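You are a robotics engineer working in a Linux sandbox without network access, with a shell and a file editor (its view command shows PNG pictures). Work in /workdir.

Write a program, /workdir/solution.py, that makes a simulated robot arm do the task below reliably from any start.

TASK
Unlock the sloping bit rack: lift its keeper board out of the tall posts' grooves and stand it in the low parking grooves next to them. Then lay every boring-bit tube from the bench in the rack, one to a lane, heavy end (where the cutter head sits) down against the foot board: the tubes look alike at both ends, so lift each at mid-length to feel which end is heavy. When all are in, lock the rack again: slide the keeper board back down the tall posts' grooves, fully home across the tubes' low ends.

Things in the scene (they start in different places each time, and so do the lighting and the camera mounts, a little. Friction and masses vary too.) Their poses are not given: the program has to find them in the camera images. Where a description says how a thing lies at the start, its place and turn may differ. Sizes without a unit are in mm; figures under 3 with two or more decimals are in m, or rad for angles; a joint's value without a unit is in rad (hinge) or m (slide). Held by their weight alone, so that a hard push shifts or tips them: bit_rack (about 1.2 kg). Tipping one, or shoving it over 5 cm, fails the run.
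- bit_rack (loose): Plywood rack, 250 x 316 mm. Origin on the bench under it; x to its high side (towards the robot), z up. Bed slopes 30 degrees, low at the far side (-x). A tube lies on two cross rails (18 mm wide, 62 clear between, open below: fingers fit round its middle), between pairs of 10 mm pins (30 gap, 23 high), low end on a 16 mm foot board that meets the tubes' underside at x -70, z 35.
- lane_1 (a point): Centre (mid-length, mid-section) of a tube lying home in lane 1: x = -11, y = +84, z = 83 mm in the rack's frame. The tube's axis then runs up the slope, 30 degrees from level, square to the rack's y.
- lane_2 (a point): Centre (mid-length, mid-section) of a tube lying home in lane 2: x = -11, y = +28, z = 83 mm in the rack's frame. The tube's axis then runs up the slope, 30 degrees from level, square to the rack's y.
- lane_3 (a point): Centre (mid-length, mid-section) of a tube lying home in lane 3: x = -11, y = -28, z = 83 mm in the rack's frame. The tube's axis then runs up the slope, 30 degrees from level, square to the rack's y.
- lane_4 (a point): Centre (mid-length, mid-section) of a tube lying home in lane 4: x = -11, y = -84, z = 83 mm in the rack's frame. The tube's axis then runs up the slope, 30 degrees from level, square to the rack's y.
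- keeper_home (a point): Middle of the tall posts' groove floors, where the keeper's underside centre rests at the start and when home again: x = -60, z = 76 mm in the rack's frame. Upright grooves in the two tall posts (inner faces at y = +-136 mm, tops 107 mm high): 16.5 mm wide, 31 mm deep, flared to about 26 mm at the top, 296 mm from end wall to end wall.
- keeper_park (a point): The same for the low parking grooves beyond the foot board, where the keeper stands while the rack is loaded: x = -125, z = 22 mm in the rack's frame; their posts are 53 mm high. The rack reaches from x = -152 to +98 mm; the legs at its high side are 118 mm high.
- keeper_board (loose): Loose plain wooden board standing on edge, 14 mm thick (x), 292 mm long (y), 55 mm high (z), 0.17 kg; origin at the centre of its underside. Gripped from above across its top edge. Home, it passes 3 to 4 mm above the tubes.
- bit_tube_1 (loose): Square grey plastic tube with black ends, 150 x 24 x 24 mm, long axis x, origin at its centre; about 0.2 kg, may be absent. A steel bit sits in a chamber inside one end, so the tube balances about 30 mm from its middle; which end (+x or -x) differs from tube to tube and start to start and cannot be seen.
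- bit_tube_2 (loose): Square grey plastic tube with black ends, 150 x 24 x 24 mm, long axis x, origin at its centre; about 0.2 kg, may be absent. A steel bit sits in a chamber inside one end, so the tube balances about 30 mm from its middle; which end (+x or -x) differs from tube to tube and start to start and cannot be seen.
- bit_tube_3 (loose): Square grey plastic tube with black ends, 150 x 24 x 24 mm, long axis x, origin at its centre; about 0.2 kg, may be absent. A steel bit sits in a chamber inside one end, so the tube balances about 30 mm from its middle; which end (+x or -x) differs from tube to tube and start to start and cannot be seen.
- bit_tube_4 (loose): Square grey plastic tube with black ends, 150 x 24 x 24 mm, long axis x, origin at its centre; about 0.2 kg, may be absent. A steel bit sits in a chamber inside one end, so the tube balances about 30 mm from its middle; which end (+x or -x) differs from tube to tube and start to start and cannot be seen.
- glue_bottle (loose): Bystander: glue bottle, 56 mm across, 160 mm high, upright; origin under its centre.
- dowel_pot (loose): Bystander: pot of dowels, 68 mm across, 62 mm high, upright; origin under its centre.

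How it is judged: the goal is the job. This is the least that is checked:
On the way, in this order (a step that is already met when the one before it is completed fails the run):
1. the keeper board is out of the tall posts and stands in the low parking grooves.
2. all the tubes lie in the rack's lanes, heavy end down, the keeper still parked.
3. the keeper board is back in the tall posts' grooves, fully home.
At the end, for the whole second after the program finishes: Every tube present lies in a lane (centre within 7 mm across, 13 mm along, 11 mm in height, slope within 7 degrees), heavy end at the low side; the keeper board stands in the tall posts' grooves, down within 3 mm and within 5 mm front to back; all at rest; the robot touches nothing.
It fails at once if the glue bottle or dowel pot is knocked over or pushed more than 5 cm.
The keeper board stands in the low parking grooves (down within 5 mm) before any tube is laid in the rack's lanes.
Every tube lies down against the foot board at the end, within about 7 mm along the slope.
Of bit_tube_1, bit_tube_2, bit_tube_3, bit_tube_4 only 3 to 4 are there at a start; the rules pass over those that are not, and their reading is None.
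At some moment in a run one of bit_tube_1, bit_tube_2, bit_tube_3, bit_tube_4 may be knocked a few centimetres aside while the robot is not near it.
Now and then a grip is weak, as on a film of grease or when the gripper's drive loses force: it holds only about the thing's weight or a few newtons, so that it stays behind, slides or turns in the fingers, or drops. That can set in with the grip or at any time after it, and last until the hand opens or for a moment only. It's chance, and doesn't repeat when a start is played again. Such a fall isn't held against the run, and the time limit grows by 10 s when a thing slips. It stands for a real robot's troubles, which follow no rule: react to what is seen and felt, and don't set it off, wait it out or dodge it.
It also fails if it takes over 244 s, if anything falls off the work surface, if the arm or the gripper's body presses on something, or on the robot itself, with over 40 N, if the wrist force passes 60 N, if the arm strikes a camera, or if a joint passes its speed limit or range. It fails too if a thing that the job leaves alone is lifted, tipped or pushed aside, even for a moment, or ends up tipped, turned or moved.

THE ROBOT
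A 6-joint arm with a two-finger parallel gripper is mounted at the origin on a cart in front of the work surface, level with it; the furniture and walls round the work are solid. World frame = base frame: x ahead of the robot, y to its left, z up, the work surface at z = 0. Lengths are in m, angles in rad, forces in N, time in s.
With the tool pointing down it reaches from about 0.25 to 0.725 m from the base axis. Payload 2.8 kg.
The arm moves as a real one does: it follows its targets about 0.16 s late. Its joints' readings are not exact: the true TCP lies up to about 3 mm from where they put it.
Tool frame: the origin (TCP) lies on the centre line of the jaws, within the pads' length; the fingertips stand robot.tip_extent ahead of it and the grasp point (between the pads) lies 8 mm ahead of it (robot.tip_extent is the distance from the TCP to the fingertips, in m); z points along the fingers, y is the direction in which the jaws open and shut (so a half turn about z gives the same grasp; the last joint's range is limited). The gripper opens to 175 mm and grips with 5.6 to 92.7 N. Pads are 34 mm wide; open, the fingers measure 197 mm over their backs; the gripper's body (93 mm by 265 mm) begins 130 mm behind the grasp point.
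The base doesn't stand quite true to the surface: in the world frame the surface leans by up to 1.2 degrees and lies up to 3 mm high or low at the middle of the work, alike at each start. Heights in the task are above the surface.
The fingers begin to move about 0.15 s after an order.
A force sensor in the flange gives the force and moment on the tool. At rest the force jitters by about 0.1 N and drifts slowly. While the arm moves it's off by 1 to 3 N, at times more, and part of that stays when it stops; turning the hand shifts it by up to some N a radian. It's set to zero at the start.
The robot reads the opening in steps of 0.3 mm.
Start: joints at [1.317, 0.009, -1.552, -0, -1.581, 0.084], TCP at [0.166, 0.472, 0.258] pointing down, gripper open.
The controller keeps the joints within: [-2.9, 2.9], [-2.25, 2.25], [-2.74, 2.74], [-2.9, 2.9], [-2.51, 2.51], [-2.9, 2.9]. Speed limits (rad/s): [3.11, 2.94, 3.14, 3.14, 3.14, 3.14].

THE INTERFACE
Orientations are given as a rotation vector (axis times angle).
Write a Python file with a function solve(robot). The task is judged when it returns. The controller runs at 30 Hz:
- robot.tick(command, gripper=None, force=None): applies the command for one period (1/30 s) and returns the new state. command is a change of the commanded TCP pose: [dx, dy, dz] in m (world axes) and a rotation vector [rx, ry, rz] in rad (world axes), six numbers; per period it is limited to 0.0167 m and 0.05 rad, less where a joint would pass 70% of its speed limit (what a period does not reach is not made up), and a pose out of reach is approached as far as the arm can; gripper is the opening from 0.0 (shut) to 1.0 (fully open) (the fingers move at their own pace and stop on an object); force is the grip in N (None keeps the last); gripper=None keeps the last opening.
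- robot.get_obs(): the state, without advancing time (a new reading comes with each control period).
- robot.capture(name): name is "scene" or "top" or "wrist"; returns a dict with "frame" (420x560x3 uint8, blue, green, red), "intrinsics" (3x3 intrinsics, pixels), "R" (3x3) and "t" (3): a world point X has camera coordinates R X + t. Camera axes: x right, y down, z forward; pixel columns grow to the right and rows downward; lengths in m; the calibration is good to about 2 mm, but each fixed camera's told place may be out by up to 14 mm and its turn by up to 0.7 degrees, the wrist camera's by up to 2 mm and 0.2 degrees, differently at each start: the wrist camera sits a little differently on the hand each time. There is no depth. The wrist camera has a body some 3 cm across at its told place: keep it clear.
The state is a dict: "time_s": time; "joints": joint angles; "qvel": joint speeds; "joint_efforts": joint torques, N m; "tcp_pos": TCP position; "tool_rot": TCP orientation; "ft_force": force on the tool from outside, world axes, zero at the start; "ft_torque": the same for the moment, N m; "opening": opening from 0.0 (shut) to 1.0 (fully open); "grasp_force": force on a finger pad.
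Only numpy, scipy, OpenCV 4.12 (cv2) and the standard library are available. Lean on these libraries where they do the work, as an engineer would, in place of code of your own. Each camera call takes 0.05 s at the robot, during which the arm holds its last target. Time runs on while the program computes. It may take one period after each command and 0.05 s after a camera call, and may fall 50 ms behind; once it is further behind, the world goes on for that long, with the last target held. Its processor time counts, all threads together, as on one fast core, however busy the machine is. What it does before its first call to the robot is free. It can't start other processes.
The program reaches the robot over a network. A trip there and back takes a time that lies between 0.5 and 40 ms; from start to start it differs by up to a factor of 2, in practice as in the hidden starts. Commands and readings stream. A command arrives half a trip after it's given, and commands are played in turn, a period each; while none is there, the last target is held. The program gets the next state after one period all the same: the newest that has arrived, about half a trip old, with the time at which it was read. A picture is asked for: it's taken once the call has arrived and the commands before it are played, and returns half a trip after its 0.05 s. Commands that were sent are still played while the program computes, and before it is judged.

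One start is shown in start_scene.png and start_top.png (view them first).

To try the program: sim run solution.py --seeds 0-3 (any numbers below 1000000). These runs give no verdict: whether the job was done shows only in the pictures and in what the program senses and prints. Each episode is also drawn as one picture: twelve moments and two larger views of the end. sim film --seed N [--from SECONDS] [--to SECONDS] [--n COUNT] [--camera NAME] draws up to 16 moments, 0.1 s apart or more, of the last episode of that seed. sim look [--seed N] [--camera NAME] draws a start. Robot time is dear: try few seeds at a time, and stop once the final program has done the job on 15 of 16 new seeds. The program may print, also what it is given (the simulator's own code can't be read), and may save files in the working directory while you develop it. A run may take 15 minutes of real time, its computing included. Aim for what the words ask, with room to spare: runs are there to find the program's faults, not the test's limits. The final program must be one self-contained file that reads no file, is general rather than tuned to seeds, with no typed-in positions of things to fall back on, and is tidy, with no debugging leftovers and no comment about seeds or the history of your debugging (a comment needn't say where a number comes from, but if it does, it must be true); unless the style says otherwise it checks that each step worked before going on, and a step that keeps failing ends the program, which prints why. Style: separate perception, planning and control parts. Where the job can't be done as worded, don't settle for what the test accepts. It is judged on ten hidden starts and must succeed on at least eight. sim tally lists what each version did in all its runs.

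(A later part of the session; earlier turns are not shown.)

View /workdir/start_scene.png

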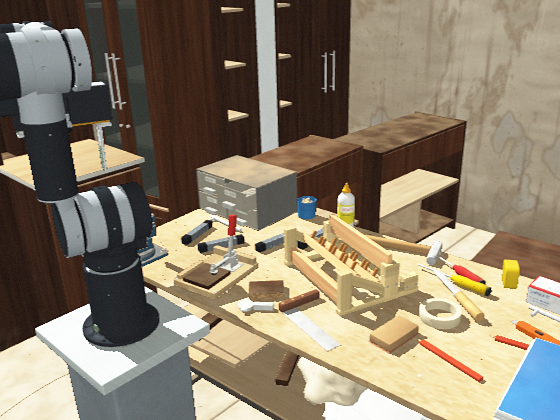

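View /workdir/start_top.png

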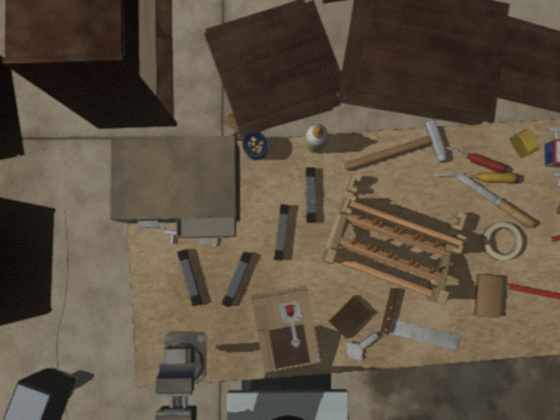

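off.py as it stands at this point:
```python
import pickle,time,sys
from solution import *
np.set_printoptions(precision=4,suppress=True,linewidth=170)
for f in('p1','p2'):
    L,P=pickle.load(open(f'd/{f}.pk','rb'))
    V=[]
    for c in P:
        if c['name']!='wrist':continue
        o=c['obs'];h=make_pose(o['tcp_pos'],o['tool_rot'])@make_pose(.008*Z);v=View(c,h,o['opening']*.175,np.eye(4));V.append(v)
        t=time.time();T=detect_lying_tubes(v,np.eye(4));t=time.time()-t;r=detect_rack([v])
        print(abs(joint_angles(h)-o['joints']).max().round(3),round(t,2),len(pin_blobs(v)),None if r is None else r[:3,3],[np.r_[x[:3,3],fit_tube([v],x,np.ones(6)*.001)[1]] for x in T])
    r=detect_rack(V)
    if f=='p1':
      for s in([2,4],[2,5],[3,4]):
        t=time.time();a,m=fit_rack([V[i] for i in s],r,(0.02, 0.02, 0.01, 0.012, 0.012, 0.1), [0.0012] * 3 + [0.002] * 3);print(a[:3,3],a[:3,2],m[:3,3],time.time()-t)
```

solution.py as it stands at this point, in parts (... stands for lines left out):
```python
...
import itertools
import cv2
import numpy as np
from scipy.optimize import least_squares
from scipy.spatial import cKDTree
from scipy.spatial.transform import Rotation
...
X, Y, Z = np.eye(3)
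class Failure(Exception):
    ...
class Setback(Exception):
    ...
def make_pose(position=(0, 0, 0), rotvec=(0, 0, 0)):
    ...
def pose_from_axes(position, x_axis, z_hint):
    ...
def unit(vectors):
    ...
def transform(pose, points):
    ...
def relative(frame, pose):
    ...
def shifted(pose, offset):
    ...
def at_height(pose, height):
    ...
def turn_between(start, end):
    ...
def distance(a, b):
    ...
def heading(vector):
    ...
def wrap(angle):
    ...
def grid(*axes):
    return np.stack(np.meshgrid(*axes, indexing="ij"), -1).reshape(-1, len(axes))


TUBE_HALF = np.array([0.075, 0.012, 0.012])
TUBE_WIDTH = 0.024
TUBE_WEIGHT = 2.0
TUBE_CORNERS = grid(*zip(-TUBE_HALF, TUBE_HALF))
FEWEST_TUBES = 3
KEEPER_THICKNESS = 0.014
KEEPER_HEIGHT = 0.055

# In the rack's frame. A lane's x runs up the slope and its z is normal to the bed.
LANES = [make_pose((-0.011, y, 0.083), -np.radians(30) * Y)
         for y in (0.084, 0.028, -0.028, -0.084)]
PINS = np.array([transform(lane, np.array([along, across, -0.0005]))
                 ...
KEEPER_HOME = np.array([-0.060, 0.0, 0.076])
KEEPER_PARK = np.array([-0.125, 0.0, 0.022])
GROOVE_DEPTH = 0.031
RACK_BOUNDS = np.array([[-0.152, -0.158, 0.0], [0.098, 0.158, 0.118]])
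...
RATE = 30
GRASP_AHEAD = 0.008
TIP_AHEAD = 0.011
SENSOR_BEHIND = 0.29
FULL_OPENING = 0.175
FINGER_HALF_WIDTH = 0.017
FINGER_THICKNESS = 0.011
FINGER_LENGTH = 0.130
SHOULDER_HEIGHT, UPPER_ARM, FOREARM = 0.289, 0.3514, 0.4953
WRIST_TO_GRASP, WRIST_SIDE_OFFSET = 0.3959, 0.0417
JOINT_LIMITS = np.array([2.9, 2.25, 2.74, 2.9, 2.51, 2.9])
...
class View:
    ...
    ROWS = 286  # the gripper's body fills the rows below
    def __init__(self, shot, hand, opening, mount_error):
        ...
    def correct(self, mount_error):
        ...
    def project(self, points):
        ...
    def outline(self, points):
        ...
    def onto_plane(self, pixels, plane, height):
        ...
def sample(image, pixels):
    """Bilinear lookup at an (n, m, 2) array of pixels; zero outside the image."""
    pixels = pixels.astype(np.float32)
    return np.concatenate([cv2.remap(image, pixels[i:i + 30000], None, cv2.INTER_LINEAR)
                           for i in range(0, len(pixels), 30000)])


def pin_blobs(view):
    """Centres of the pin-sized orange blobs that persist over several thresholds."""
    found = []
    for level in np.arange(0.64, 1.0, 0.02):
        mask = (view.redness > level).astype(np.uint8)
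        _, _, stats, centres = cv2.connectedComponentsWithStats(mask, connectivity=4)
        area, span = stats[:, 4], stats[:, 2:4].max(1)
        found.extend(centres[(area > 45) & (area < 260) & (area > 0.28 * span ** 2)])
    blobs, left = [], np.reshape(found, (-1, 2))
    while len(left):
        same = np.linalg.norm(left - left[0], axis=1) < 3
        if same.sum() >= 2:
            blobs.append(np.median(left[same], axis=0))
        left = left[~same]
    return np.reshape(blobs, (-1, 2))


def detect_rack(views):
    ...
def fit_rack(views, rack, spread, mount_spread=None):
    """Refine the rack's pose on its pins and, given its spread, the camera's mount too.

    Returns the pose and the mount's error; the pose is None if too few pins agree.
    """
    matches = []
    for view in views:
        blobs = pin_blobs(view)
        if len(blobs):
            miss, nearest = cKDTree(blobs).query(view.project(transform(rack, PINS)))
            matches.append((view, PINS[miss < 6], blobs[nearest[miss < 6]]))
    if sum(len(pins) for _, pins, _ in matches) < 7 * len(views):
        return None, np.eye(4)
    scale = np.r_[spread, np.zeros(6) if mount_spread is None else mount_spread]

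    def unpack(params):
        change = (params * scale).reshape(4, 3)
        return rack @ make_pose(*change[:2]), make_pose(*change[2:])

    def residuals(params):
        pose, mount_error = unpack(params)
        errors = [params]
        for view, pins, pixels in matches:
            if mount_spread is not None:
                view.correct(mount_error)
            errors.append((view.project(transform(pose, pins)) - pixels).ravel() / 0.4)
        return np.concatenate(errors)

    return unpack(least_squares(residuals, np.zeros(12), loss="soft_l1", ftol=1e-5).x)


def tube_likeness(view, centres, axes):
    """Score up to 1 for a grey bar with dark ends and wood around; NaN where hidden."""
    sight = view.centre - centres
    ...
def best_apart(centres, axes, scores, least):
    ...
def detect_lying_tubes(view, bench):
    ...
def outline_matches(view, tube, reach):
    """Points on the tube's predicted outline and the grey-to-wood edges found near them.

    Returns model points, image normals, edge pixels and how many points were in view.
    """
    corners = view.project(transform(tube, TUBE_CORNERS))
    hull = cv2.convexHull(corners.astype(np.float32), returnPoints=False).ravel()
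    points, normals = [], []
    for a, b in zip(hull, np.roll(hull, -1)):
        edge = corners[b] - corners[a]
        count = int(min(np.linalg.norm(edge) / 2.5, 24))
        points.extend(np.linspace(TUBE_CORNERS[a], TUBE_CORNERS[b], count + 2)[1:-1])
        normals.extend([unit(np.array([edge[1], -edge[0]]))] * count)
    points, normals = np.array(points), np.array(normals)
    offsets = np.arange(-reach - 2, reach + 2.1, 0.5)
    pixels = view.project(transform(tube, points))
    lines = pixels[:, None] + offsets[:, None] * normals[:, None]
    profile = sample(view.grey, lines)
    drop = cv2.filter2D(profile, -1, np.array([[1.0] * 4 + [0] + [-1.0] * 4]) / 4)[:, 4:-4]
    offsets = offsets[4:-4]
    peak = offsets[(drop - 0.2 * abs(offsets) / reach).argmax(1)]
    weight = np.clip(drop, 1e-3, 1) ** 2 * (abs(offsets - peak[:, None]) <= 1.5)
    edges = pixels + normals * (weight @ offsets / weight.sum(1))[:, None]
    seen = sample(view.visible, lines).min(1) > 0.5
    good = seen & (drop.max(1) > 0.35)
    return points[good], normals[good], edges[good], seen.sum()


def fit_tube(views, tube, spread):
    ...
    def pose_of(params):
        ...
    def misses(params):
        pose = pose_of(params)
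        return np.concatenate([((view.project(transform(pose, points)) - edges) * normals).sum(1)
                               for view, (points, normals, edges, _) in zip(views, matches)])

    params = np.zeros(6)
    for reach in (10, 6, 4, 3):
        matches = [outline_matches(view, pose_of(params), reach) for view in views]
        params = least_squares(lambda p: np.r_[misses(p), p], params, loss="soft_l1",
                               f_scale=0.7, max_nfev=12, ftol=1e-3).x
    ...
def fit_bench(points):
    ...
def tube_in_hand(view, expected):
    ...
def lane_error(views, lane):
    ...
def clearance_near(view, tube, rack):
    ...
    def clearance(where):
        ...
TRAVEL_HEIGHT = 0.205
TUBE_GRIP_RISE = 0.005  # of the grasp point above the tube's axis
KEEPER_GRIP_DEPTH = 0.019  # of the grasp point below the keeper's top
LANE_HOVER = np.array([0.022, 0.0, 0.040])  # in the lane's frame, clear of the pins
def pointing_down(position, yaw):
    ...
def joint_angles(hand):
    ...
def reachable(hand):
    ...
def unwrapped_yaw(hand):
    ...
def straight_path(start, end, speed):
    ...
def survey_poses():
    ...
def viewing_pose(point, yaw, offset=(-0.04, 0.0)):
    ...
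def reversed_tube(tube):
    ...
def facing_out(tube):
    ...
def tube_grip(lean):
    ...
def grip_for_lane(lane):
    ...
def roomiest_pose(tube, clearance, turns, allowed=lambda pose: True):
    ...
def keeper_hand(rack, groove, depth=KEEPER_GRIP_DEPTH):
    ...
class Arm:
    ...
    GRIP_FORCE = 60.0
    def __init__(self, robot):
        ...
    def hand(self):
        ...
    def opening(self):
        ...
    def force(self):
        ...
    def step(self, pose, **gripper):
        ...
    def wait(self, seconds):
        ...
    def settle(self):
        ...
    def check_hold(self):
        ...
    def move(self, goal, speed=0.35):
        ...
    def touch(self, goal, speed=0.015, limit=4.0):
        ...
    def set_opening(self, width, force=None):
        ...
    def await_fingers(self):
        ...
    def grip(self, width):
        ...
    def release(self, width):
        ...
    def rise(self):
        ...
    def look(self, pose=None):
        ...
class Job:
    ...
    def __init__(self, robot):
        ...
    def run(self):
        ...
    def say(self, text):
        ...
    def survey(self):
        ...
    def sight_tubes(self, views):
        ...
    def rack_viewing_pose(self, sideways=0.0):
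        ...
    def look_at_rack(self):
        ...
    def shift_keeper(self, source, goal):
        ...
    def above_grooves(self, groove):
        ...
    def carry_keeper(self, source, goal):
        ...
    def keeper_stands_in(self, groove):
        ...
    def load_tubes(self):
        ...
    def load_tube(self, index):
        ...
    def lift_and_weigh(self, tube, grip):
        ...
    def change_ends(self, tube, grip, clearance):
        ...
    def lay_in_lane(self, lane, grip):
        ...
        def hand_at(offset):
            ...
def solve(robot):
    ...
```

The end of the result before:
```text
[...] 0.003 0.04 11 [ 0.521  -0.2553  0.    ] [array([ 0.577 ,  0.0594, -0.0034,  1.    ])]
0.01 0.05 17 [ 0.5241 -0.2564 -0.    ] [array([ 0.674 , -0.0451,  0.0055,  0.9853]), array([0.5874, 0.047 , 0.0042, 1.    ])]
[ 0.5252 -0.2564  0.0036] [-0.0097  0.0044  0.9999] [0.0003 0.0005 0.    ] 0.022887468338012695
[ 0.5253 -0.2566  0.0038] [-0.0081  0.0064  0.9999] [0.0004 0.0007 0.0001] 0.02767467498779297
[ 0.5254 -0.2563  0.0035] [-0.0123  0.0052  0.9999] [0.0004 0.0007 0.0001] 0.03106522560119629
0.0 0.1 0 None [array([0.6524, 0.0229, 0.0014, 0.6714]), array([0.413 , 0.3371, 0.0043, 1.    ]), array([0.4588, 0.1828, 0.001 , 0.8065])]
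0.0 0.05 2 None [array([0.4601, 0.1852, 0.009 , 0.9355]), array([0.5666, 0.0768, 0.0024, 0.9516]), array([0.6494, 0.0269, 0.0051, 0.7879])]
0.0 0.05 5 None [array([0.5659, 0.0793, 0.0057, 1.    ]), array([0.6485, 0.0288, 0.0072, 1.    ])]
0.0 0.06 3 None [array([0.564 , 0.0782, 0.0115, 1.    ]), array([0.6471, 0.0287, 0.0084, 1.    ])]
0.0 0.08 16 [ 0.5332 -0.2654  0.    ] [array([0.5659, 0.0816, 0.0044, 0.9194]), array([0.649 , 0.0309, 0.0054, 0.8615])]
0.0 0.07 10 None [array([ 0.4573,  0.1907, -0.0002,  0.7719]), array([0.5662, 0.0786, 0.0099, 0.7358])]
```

```bash
cd /workdir; cat >> off.py <<'E'
    j=Job.__new__(Job);j.bench=np.eye(4)
    for t,vs in j.sight_tubes(V):
        t,s=fit_tube(vs,t,(0.01,)*5+(.1,));print('MV',len(vs),t[:3,3],s,t[:3,2])
        for v in vs:
            p,n,e,_=outline_matches(v,t,3);m=((v.project(transform(t,p))-e)*n).sum(1);print('    ',np.median(m[abs(p[:,0])<.05]).round(2),np.median(m[abs(p[:,0])>.0749]).round(2))
E
python3 off.py | grep -A9 MV | grep -v array
```

```text
MV 5 [0.584  0.0423 0.0117] 0.7484848484848485 [-0.0264  0.0091  0.9996]
     0.77 1.22
     0.24 0.78
     1.17 0.48
     1.12 0.5
     1.09 1.41
MV 1 [0.442  0.2875 0.0039] 1.0 [ 0.0028 -0.0122  0.9999]
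     0.11 -0.09
MV 5 [ 0.6702 -0.0482  0.0136] 0.8575757575757575 [ 0.0685 -0.1181  0.9906]
     1.53 -0.46
     0.05 0.56
     0.28 0.29
     0.43 0.56
     0.16 0.31
MV 1 [ 0.5745  0.0683 -0.0112] 1.0 [ 0.0215 -0.0154  0.9996]
     0.24 -0.1
MV 5 [0.648  0.0285 0.0099] 0.7630769230769231 [-0.0092  0.0331  0.9994]
     0.97 1.0
     0.79 0.65
     0.17 0.34
     0.19 0.82
     1.27 0.67
MV 1 [0.4124 0.3373 0.0002] 1.0 [ 0.0009 -0.0019  1.    ]
     0.42 -0.13
MV 3 [0.4591 0.1854 0.008 ] 0.7403314917127072 [-0.028  -0.0143  0.9995]
     1.06 1.06
     0.14 0.44
     1.4 0.07
MV 5 [0.5659 0.0794 0.0079] 0.8689655172413793 [ 0.003  -0.1086  0.9941]
     1.34 0.78
     -0.04 0.47
     -0.03 1.6
     0.41 0.26
     0.43 0.11
```

```bash
cd /workdir; python3 - <<'E'
s=open('solution.py').read()
s=s.replace('''TUBE_CORNERS = grid(*zip(-TUBE_HALF, TUBE_HALF))
''','''TUBE_CORNERS = np.vstack([grid(*zip(-half, half))  # with the long edges bevelled
                          for half in (TUBE_HALF - 0.002 * Y, TUBE_HALF - 0.002 * Z)])
''')
s=s.replace('''def pin_blobs(''','''def softened(errors):
    """Residuals whose squares give a soft L1 loss, so that priors beside them stay quadratic."""
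    return errors * np.sqrt(2 / (1 + np.sqrt(1 + errors ** 2)))


def pin_blobs(''')
s=s.replace('''errors.append((view.project(transform(pose, pins)) - pixels).ravel() / 0.4)''','''errors.append(softened((view.project(transform(pose, pins)) - pixels).ravel() / 0.4))''')
s=s.replace('np.zeros(12), loss="soft_l1", ftol','np.zeros(12), ftol')
s=s.replace('''np.r_[misses(p), p], params, loss="soft_l1",
                               f_scale=0.7, max_nfev''','''np.r_[0.3 * softened(misses(p) / 0.7), p], params,
                               max_nfev''')
s=s.replace('''(weight @ offsets / weight.sum(1))[:, None]''','''(weight @ offsets / weight.sum(1) + EDGE_BLEED)[:, None]''')
s=s.replace('''perception


class View''','''perception

EDGE_BLEED = 0.3  # pixels by which bright wood blurs into a dark tube


class View''')
open('solution.py','w').write(s)
E
python3 off.py | grep -A9 MV | grep -v array
cat > go.sh <<'E'
cat solution.py harness.py $2 > dev.py; sim run dev.py --seeds $1
E
sh go.sh 2
```

```text
MV 6 [0.5836 0.0422 0.012 ] 0.9315789473684211 [-0.0077  0.0064  1.    ]
     -0.07 0.84
     -0.14 0.65
     -0.08 -0.22
     -0.23 0.73
     -0.12 1.52
     -0.19 1.48
MV 1 [0.4418 0.2872 0.0082] 1.0 [0.0001 0.0002 1.    ]
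     -0.1 0.18
MV 5 [ 0.6695 -0.0484  0.0141] 0.9363057324840764 [0.0044 0.001  1.    ]
     0.08 -0.46
     0.14 0.8
     -0.17 0.94
     0.01 0.77
     0.21 0.65
--
MV 5 [0.6477 0.0287 0.0121] 0.9258064516129032 [-0.0005  0.0001  1.    ]
     -0.11 0.98
     0.26 0.47
     0.09 0.52
     -0.12 0.45
     0.42 0.57
MV 1 [0.4133 0.337  0.0058] 1.0 [-0.0007 -0.0011  1.    ]
     0.15 0.25
MV 3 [0.4592 0.1851 0.0094] 0.9371428571428572 [-0.002   0.0007  1.    ]
     0.48 0.94
     -0.13 0.72
     0.23 0.21
MV 6 [0.566  0.0786 0.0111] 0.927536231884058 [-0.0017 -0.0023  1.    ]
     0.16 0.5
     0.36 1.03
     0.01 0.46
     0.03 1.04
     0.26 0.47
     0.4 -0.16
seed 2: ran (24.53 s, 0.5 s of it while the program computed)
  peaks (forces smoothed over 0.04 s; joint_speed as a share of its limit): {'wrist_N': 20.13, 'joint_speed': 0.44}
  printed:
      8.9 s: found the rack and 3 tubes
     16.6 s: DBG keeper short 0.0004
     23.2 s: DBG keeper proud -0.0050
     23.2 s: stopped: the keeper stands in neither pair of grooves
    log 525_256
seed 2 drawn, picture: /workdir/pics/film_5_2.png
1 run
```

```bash
cd /workdir; cat > lg.py <<'E'
import pickle,sys
from solution import *
np.set_printoptions(precision=2,suppress=True,linewidth=170)
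L,P,rack,bench=pickle.load(open(f'd/{sys.argv[1]}.pk','rb'));a,b=map(float,sys.argv[2:4]);n=int(sys.argv[4])
for o,t,k in L[::n]:
    if a<o['time_s']<b:
        h=make_pose(o['tcp_pos'],o['tool_rot'])@make_pose(.008*Z)
        print('%.2f'%o['time_s'],relative(rack,h)[:3,3]*1000,(relative(rack,t)-relative(rack,h))[:3,3]*1000,'F',o['ft_force']@rack[:3,:3],'T',o['ft_torque']@h[:3,:3],'op %.1f g %.1f'%(o['opening']*175,o['grasp_force']),k or '')
E
python3 lg.py 525_256 10 23.2 5
```

View /workdir/pics/film_5_2.png

```text
10.15 [-55.75   1.66 158.41] [-4.25 -1.66  0.59] F [-0.63 -0.09 -1.9 ] T [-0.12  0.08  0.01] op 59.4 g 0.0 
10.32 [-58.84   0.15 159.13] [-1.16 -0.15 -0.13] F [-0.21  0.35 -0.85] T [-0.01 -0.01  0.  ] op 31.6 g 0.0 
10.48 [-59.46  -0.15 159.33] [-0.54  0.15 -0.33] F [ 0.29  0.71 -0.53] T [ 0.01 -0.02  0.01] op 30.1 g 0.0 
10.65 [-60.09  -0.25 159.44] [ 0.09  0.25 -5.31] F [ 0.23  0.17 -0.35] T [ 0.04 -0.    0.01] op 30.1 g 0.0 
10.82 [-62.28  -0.23 154.29] [  2.28   0.23 -15.65] F [-0.54  1.08  1.62] T [-0.   -0.01  0.01] op 30.1 g 0.0 
10.98 [-60.67  -0.37 137.29] [  0.67   0.37 -14.33] F [-0.32 -0.16  0.31] T [ 0.   -0.01  0.01] op 30.1 g 0.0 
11.15 [-60.04  -0.43 120.75] [ 0.04  0.43 -8.58] F [ 0.22 -0.3  -0.74] T [-0.01 -0.02 -0.01] op 30.1 g 0.0 
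11.32 [-59.65  -0.46 113.07] [-0.35  0.46 -1.07] F [0.11 0.27 0.49] T [-0.   -0.02  0.01] op 30.1 g 0.0 
11.48 [-60.27  -0.28 112.91] [ 0.27  0.28 -0.91] F [-0.06  0.35  0.64] T [-0.02 -0.    0.01] op 30.1 g 0.0 {'gripper': 0.0, 'force': 15}
11.65 [-60.13  -0.29 112.7 ] [ 0.13  0.29 -0.7 ] F [0.13 0.73 0.64] T [-0.   -0.01  0.01] op 27.0 g 0.0 
11.82 [-60.09  -0.29 112.65] [ 0.09  0.29 -0.65] F [0.1  0.47 1.1 ] T [0.08 0.01 0.07] op 13.9 g 15.0 
11.98 [-60.1   -0.29 112.65] [ 0.1   0.29 -0.65] F [-0.23  0.42  0.88] T [0.   0.01 0.06] op 13.9 g 60.0 
12.15 [-60.1   -0.29 112.65] [ 0.1   0.29 -0.65] F [-0.15  0.2   1.28] T [0.   0.01 0.06] op 13.9 g 60.0 
12.32 [-60.1   -0.29 112.64] [0.1  0.29 1.81] F [-0.18  0.51  2.24] T [-0.1   0.03  0.06] op 13.9 g 60.0 
12.48 [-59.04  -0.34 114.71] [-0.96  0.34 14.53] F [-2.4   0.89 -4.07] T [-0.53  0.03 -0.26] op 13.9 g 60.0 
12.65 [-59.39  -0.29 130.97] [-0.61  0.29 13.93] F [-0.24  0.59 -1.35] T [ 0.01 -0.01  0.01] op 13.9 g 60.0 
12.82 [-60.1   -0.23 148.44] [0.1  0.23 9.67] F [ 0.29 -0.37 -1.14] T [ 0.01 -0.01  0.01] op 13.9 g 60.0 
12.98 [-60.64  -0.19 158.63] [-3.09  0.19  0.37] F [-0.33  0.61 -2.43] T [ 0.02 -0.02 -0.  ] op 13.9 g 60.0 
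13.15 [-70.89  -0.17 163.88] [-21.61   0.17  -4.88] F [ 1.15  0.04 -0.67] T [ 0.22 -0.01  0.  ] op 13.9 g 60.0 
13.32 [-100.05   -0.15  163.68] [-21.22   0.15  -4.68] F [-0.4  -1.   -1.66] T [-0.03 -0.01  0.01] op 13.9 g 60.0 
13.48 [-122.03   -0.12  160.29] [-2.97  0.12 -1.94] F [-1.4   0.21 -1.74] T [-0.23 -0.01  0.  ] op 13.9 g 60.0 
13.65 [-124.18   -0.22  158.27] [ -0.82   0.22 -12.32] F [ 0.32 -0.18  0.31] T [ 0.08 -0.01  0.  ] op 13.9 g 60.0 
13.82 [-125.17   -0.26  145.97] [  0.17   0.26 -16.34] F [-0.49  0.77 -0.8 ] T [-0.01 -0.01  0.  ] op 13.9 g 60.0 
13.98 [-124.65   -0.31  127.4 ] [ -0.35   0.31 -14.09] F [-0.12 -0.32 -1.59] T [ 0.   -0.01 -0.01] op 13.9 g 60.0 
14.15 [-124.84   -0.33  110.65] [ -0.16   0.33 -11.78] F [-1.16  0.05 -1.06] T [-0.01 -0.01 -0.  ] op 13.9 g 60.0 
14.32 [-124.41   -0.37   99.06] [-0.59  0.37 -2.06] F [-0.06 -0.92 -2.02] T [ 0.01 -0.01 -0.  ] op 13.9 g 60.0 
14.48 [-125.11   -0.34   97.88] [ 0.11  0.34 -0.88] F [ 0.05  0.23 -1.13] T [-0.01 -0.01  0.  ] op 13.9 g 60.0 
14.65 [-125.18   -0.34   97.75] [ 0.18  0.34 -0.75] F [-0.4   0.15 -1.07] T [-0.   -0.02  0.  ] op 13.9 g 60.0 
14.82 [-125.24   -0.34   97.18] [ 0.24  0.34 -3.51] F [ 0.12  0.43 -1.26] T [-0.   -0.01  0.01] op 13.9 g 60.0 
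14.98 [-125.17   -0.35   93.74] [ 0.17  0.35 -4.24] F [ 0.56  0.34 -0.9 ] T [-0.   -0.01  0.  ] op 13.9 g 60.0 
15.15 [-124.99   -0.36   89.21] [-0.01  0.36 -3.87] F [ 0.4   0.07 -0.8 ] T [-0.01 -0.02  0.01] op 13.9 g 60.0 
15.32 [-125.02   -0.37   85.03] [ 0.02  0.37 -3.87] F [ 0.29 -0.04 -0.66] T [-0.   -0.02 -0.  ] op 13.9 g 60.0 
15.48 [-125.03   -0.38   80.88] [ 0.03  0.38 -3.88] F [ 0.16  0.39 -0.01] T [-0.02 -0.02  0.  ] op 13.9 g 60.0 
15.65 [-125.04   -0.38   76.72] [ 0.04  0.38 -3.88] F [-0.11 -0.17 -1.23] T [-0.01 -0.01 -0.  ] op 13.9 g 60.0 
15.82 [-125.04   -0.39   72.55] [ 0.04  0.39 -3.89] F [ 0.38 -0.41 -1.  ] T [-0.01 -0.01 -0.  ] op 13.9 g 60.0 
15.98 [-125.04   -0.39   68.38] [ 0.04  0.39 -3.88] F [-0.38  0.21 -0.95] T [-0.01 -0.02 -0.  ] op 13.9 g 60.0 
16.15 [-125.04   -0.4    64.22] [ 0.04  0.4  -3.89] F [ 0.01  0.51 -1.45] T [-0.01 -0.01  0.01] op 13.9 g 60.0 
16.32 [-125.04   -0.41   60.05] [ 0.04  0.41 -3.88] F [-0.21  0.11 -1.11] T [ 0.   -0.02 -0.  ] op 13.9 g 60.0 
16.48 [-125.08   -0.4    58.42] [0.08 0.4  0.52] F [ 3.59 -1.51 20.07] T [1.13 0.43 0.01] op 13.9 g 60.0 
16.65 [-125.08   -0.41   58.43] [0.08 0.41 0.52] F [ 3.55 -1.38 20.03] T [1.12 0.43 0.01] op 13.9 g 60.0 {'gripper': 0.16, 'force': None}
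16.82 [-124.81   -0.43   57.97] [-0.19  0.43  0.98] F [ 4.53  0.54 -3.5 ] T [0.5  0.02 0.  ] op 16.7 g 0.0 
16.98 [-125.     -0.42   58.15] [-0.    0.42  0.79] F [-0.32  0.24  0.4 ] T [-0.02 -0.01  0.01] op 27.5 g 0.0 
17.15 [-124.99   -0.41   58.14] [-0.01  0.41  0.81] F [0.09 0.04 0.15] T [ 0.   -0.01  0.  ] op 28.0 g 0.0 
17.32 [-124.08   -0.45   58.79] [-0.92  0.45  9.42] F [-0.05 -0.18 -0.85] T [ 0.   -0.01  0.01] op 28.0 g 0.0 
17.48 [-124.3    -0.42   70.49] [-0.7   0.42 13.16] F [-0.46  0.48 -1.63] T [ 0.01 -0.01  0.01] op 28.0 g 0.0 
17.65 [-125.35   -0.35   87.58] [0.35 0.35 8.16] F [-0.28  0.53  0.55] T [ 0.01 -0.01 -0.  ] op 28.0 g 0.0 
17.82 [-125.68   -0.32   96.32] [ 0.68  0.32 -0.32] F [-0.39  0.26  0.19] T [-0.   -0.02  0.  ] op 28.0 g 0.0 
17.98 [-124.95   -0.35   96.52] [-0.05  0.35 -0.52] F [ 0.12  0.18 -0.34] T [ 0.02 -0.01  0.01] op 3.1 g 0.0 
18.15 [-124.86   -0.35   96.53] [-0.14  0.35 -0.53] F [-0.01  0.27 -0.78] T [ 0.01 -0.01  0.  ] op 0.5 g 0.0 
18.32 [-125.05   -0.34   96.73] [ 0.05  0.34 -0.73] F [-0.53 -0.15 -0.29] T [ 0.01 -0.01 -0.  ] op 0.5 g 0.0 
18.48 [-125.05   -0.34   96.73] [ 0.05  0.34 -3.23] F [-0.11 -0.05 -0.05] T [ 0.   -0.02 -0.  ] op 0.5 g 0.0 
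18.65 [-125.49   -0.32   96.33] [ 0.49  0.32 -5.33] F [-0.4   0.05  0.39] T [-0.01 -0.01 -0.  ] op 0.5 g 0.0 
18.82 [-125.52   -0.33   93.39] [ 0.52  0.33 -4.89] F [-0.34 -0.49  0.51] T [ 0.   -0.02 -0.  ] op 0.5 g 0.0 
18.98 [-125.14   -0.35   89.44] [ 0.14  0.35 -3.44] F [ 0.88 -0.93  5.8 ] T [-0.    0.05 -0.  ] op 0.5 g 4.6 
19.15 [-125.69   -0.34   89.39] [0.69 0.34 0.49] F [ 2.35 -1.59 17.42] T [0.66 0.39 0.01] op 0.5 g 8.6 
19.32 [-125.67   -0.34   89.41] [0.67 0.34 0.75] F [ 1.77 -1.65 13.79] T [0.57 0.32 0.02] op 0.5 g 6.7 
19.48 [-123.9    -0.4    91.34] [-1.1   0.4   8.88] F [ 0.75  0.12 -3.22] T [ 0.08 -0.01 -0.  ] op 0.5 g 0.0 
19.65 [-124.98   -0.35   95.11] [-0.02  0.35 -5.23] F [-0.26  0.12 -0.14] T [-0.01 -0.01  0.  ] op 0.5 g 0.0 
19.82 [-125.07   -0.35   92.  ] [ 0.07  0.35 -2.12] F [-0.3   0.24 -0.11] T [ 0.01 -0.01  0.01] op 0.5 g 0.0 
19.98 [-125.3    -0.34   91.58] [ 0.3   0.34 -1.42] F [-0.12 -0.06 -0.09] T [ 0.01 -0.01 -0.  ] op 0.5 g 0.0 
20.15 [-124.49   -0.38   92.77] [-0.76  0.44 25.06] F [-0.9   0.19 -3.31] T [-0.03 -0.02  0.  ] op 0.5 g 0.0 
20.32 [-123.92   -0.34  126.21] [-1.78  0.5  41.93] F [-0.76  0.52 -0.55] T [-0. -0. -0.] op 0.5 g 0.0 
20.48 [-127.45   -0.12  168.3 ] [ 2.07  0.3  10.12] F [-0.17 -0.94  2.94] T [-0.03 -0.01 -0.01] op 0.5 g 0.0 
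20.65 [-120.24   -0.38  175.61] [27.35  0.47  3.1 ] F [-2.66 -1.1   1.04] T [-0.26 -0.03 -0.  ] op 0.5 g 0.0 
20.82 [-81.73  -1.46 176.35] [21.33  1.46  2.64] F [ 2.62 -0.33 -0.1 ] T [0.19 0.   0.01] op 0.5 g 0.0 
20.98 [-61.42  -1.6  181.75] [ 1.42  1.6  -9.19] F [0.45 0.03 1.45] T [ 0.17  0.   -0.  ] op 0.5 g 0.0 
21.15 [-60.94  -0.95 170.76] [  0.94   0.95 -14.32] F [0.43 1.22 0.96] T [-0.01 -0.01  0.01] op 0.5 g 0.0 
21.32 [-59.77  -0.49 154.95] [-0.23  0.49 -4.95] F [ 0.4  -0.59 -0.36] T [ 0.01 -0.02 -0.  ] op 0.5 g 0.0 
21.48 [-59.82  -0.31 150.63] [-0.18  0.31 -0.63] F [-0.03  0.25  0.39] T [-0.01 -0.01  0.  ] op 0.5 g 0.0 
21.65 [-60.14  -0.27 150.47] [ 0.14  0.27 -0.47] F [0.1  0.55 0.5 ] T [-0.01 -0.    0.  ] op 0.5 g 0.0 
21.82 [-60.01  -0.4  150.25] [ 0.01  0.4  -0.25] F [-0.41 -0.02  0.46] T [-0.01 -0.    0.  ] op 0.5 g 0.0 
21.98 [-60.09  -0.4  149.62] [ 0.09  0.4  -2.12] F [-0.67  0.65  0.5 ] T [-0.   -0.01  0.01] op 0.5 g 0.0 
22.15 [-60.07  -0.4  147.8 ] [ 0.07  0.4  -2.8 ] F [-0.03  0.16  1.11] T [-0.01 -0.01  0.  ] op 0.5 g 0.0 
22.32 [-60.2   -0.4  145.86] [ 0.2   0.4  -3.36] F [-0.1   0.11  0.52] T [-0.01 -0.01  0.01] op 0.5 g 0.0 
22.48 [-60.1   -0.41 142.93] [ 0.1   0.41 -2.93] F [-0.25  0.75 -0.  ] T [-0.   -0.    0.01] op 0.5 g 0.0 
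22.65 [-60.03  -0.42 140.14] [ 0.03  0.42 -2.64] F [0.15 0.71 0.48] T [-0.01 -0.01  0.01] op 0.5 g 0.0 
22.82 [-59.94  -0.43 137.94] [-0.06  0.43 -0.94] F [-0.25  0.19  0.93] T [-0.01 -0.01  0.  ] op 0.5 g 0.0 
22.98 [-60.03  -0.42 137.64] [ 0.03  0.42 -0.07] F [-0.07 -0.16  0.6 ] T [-0.01 -0.01  0.  ] op 0.5 g 0.0 
23.15 [-58.6   -0.48 141.08] [-1.4   0.48 29.7 ] F [ 0.35  0.9  -3.2 ] T [ 0.03 -0.02  0.  ] op 0.5 g 0.0
```

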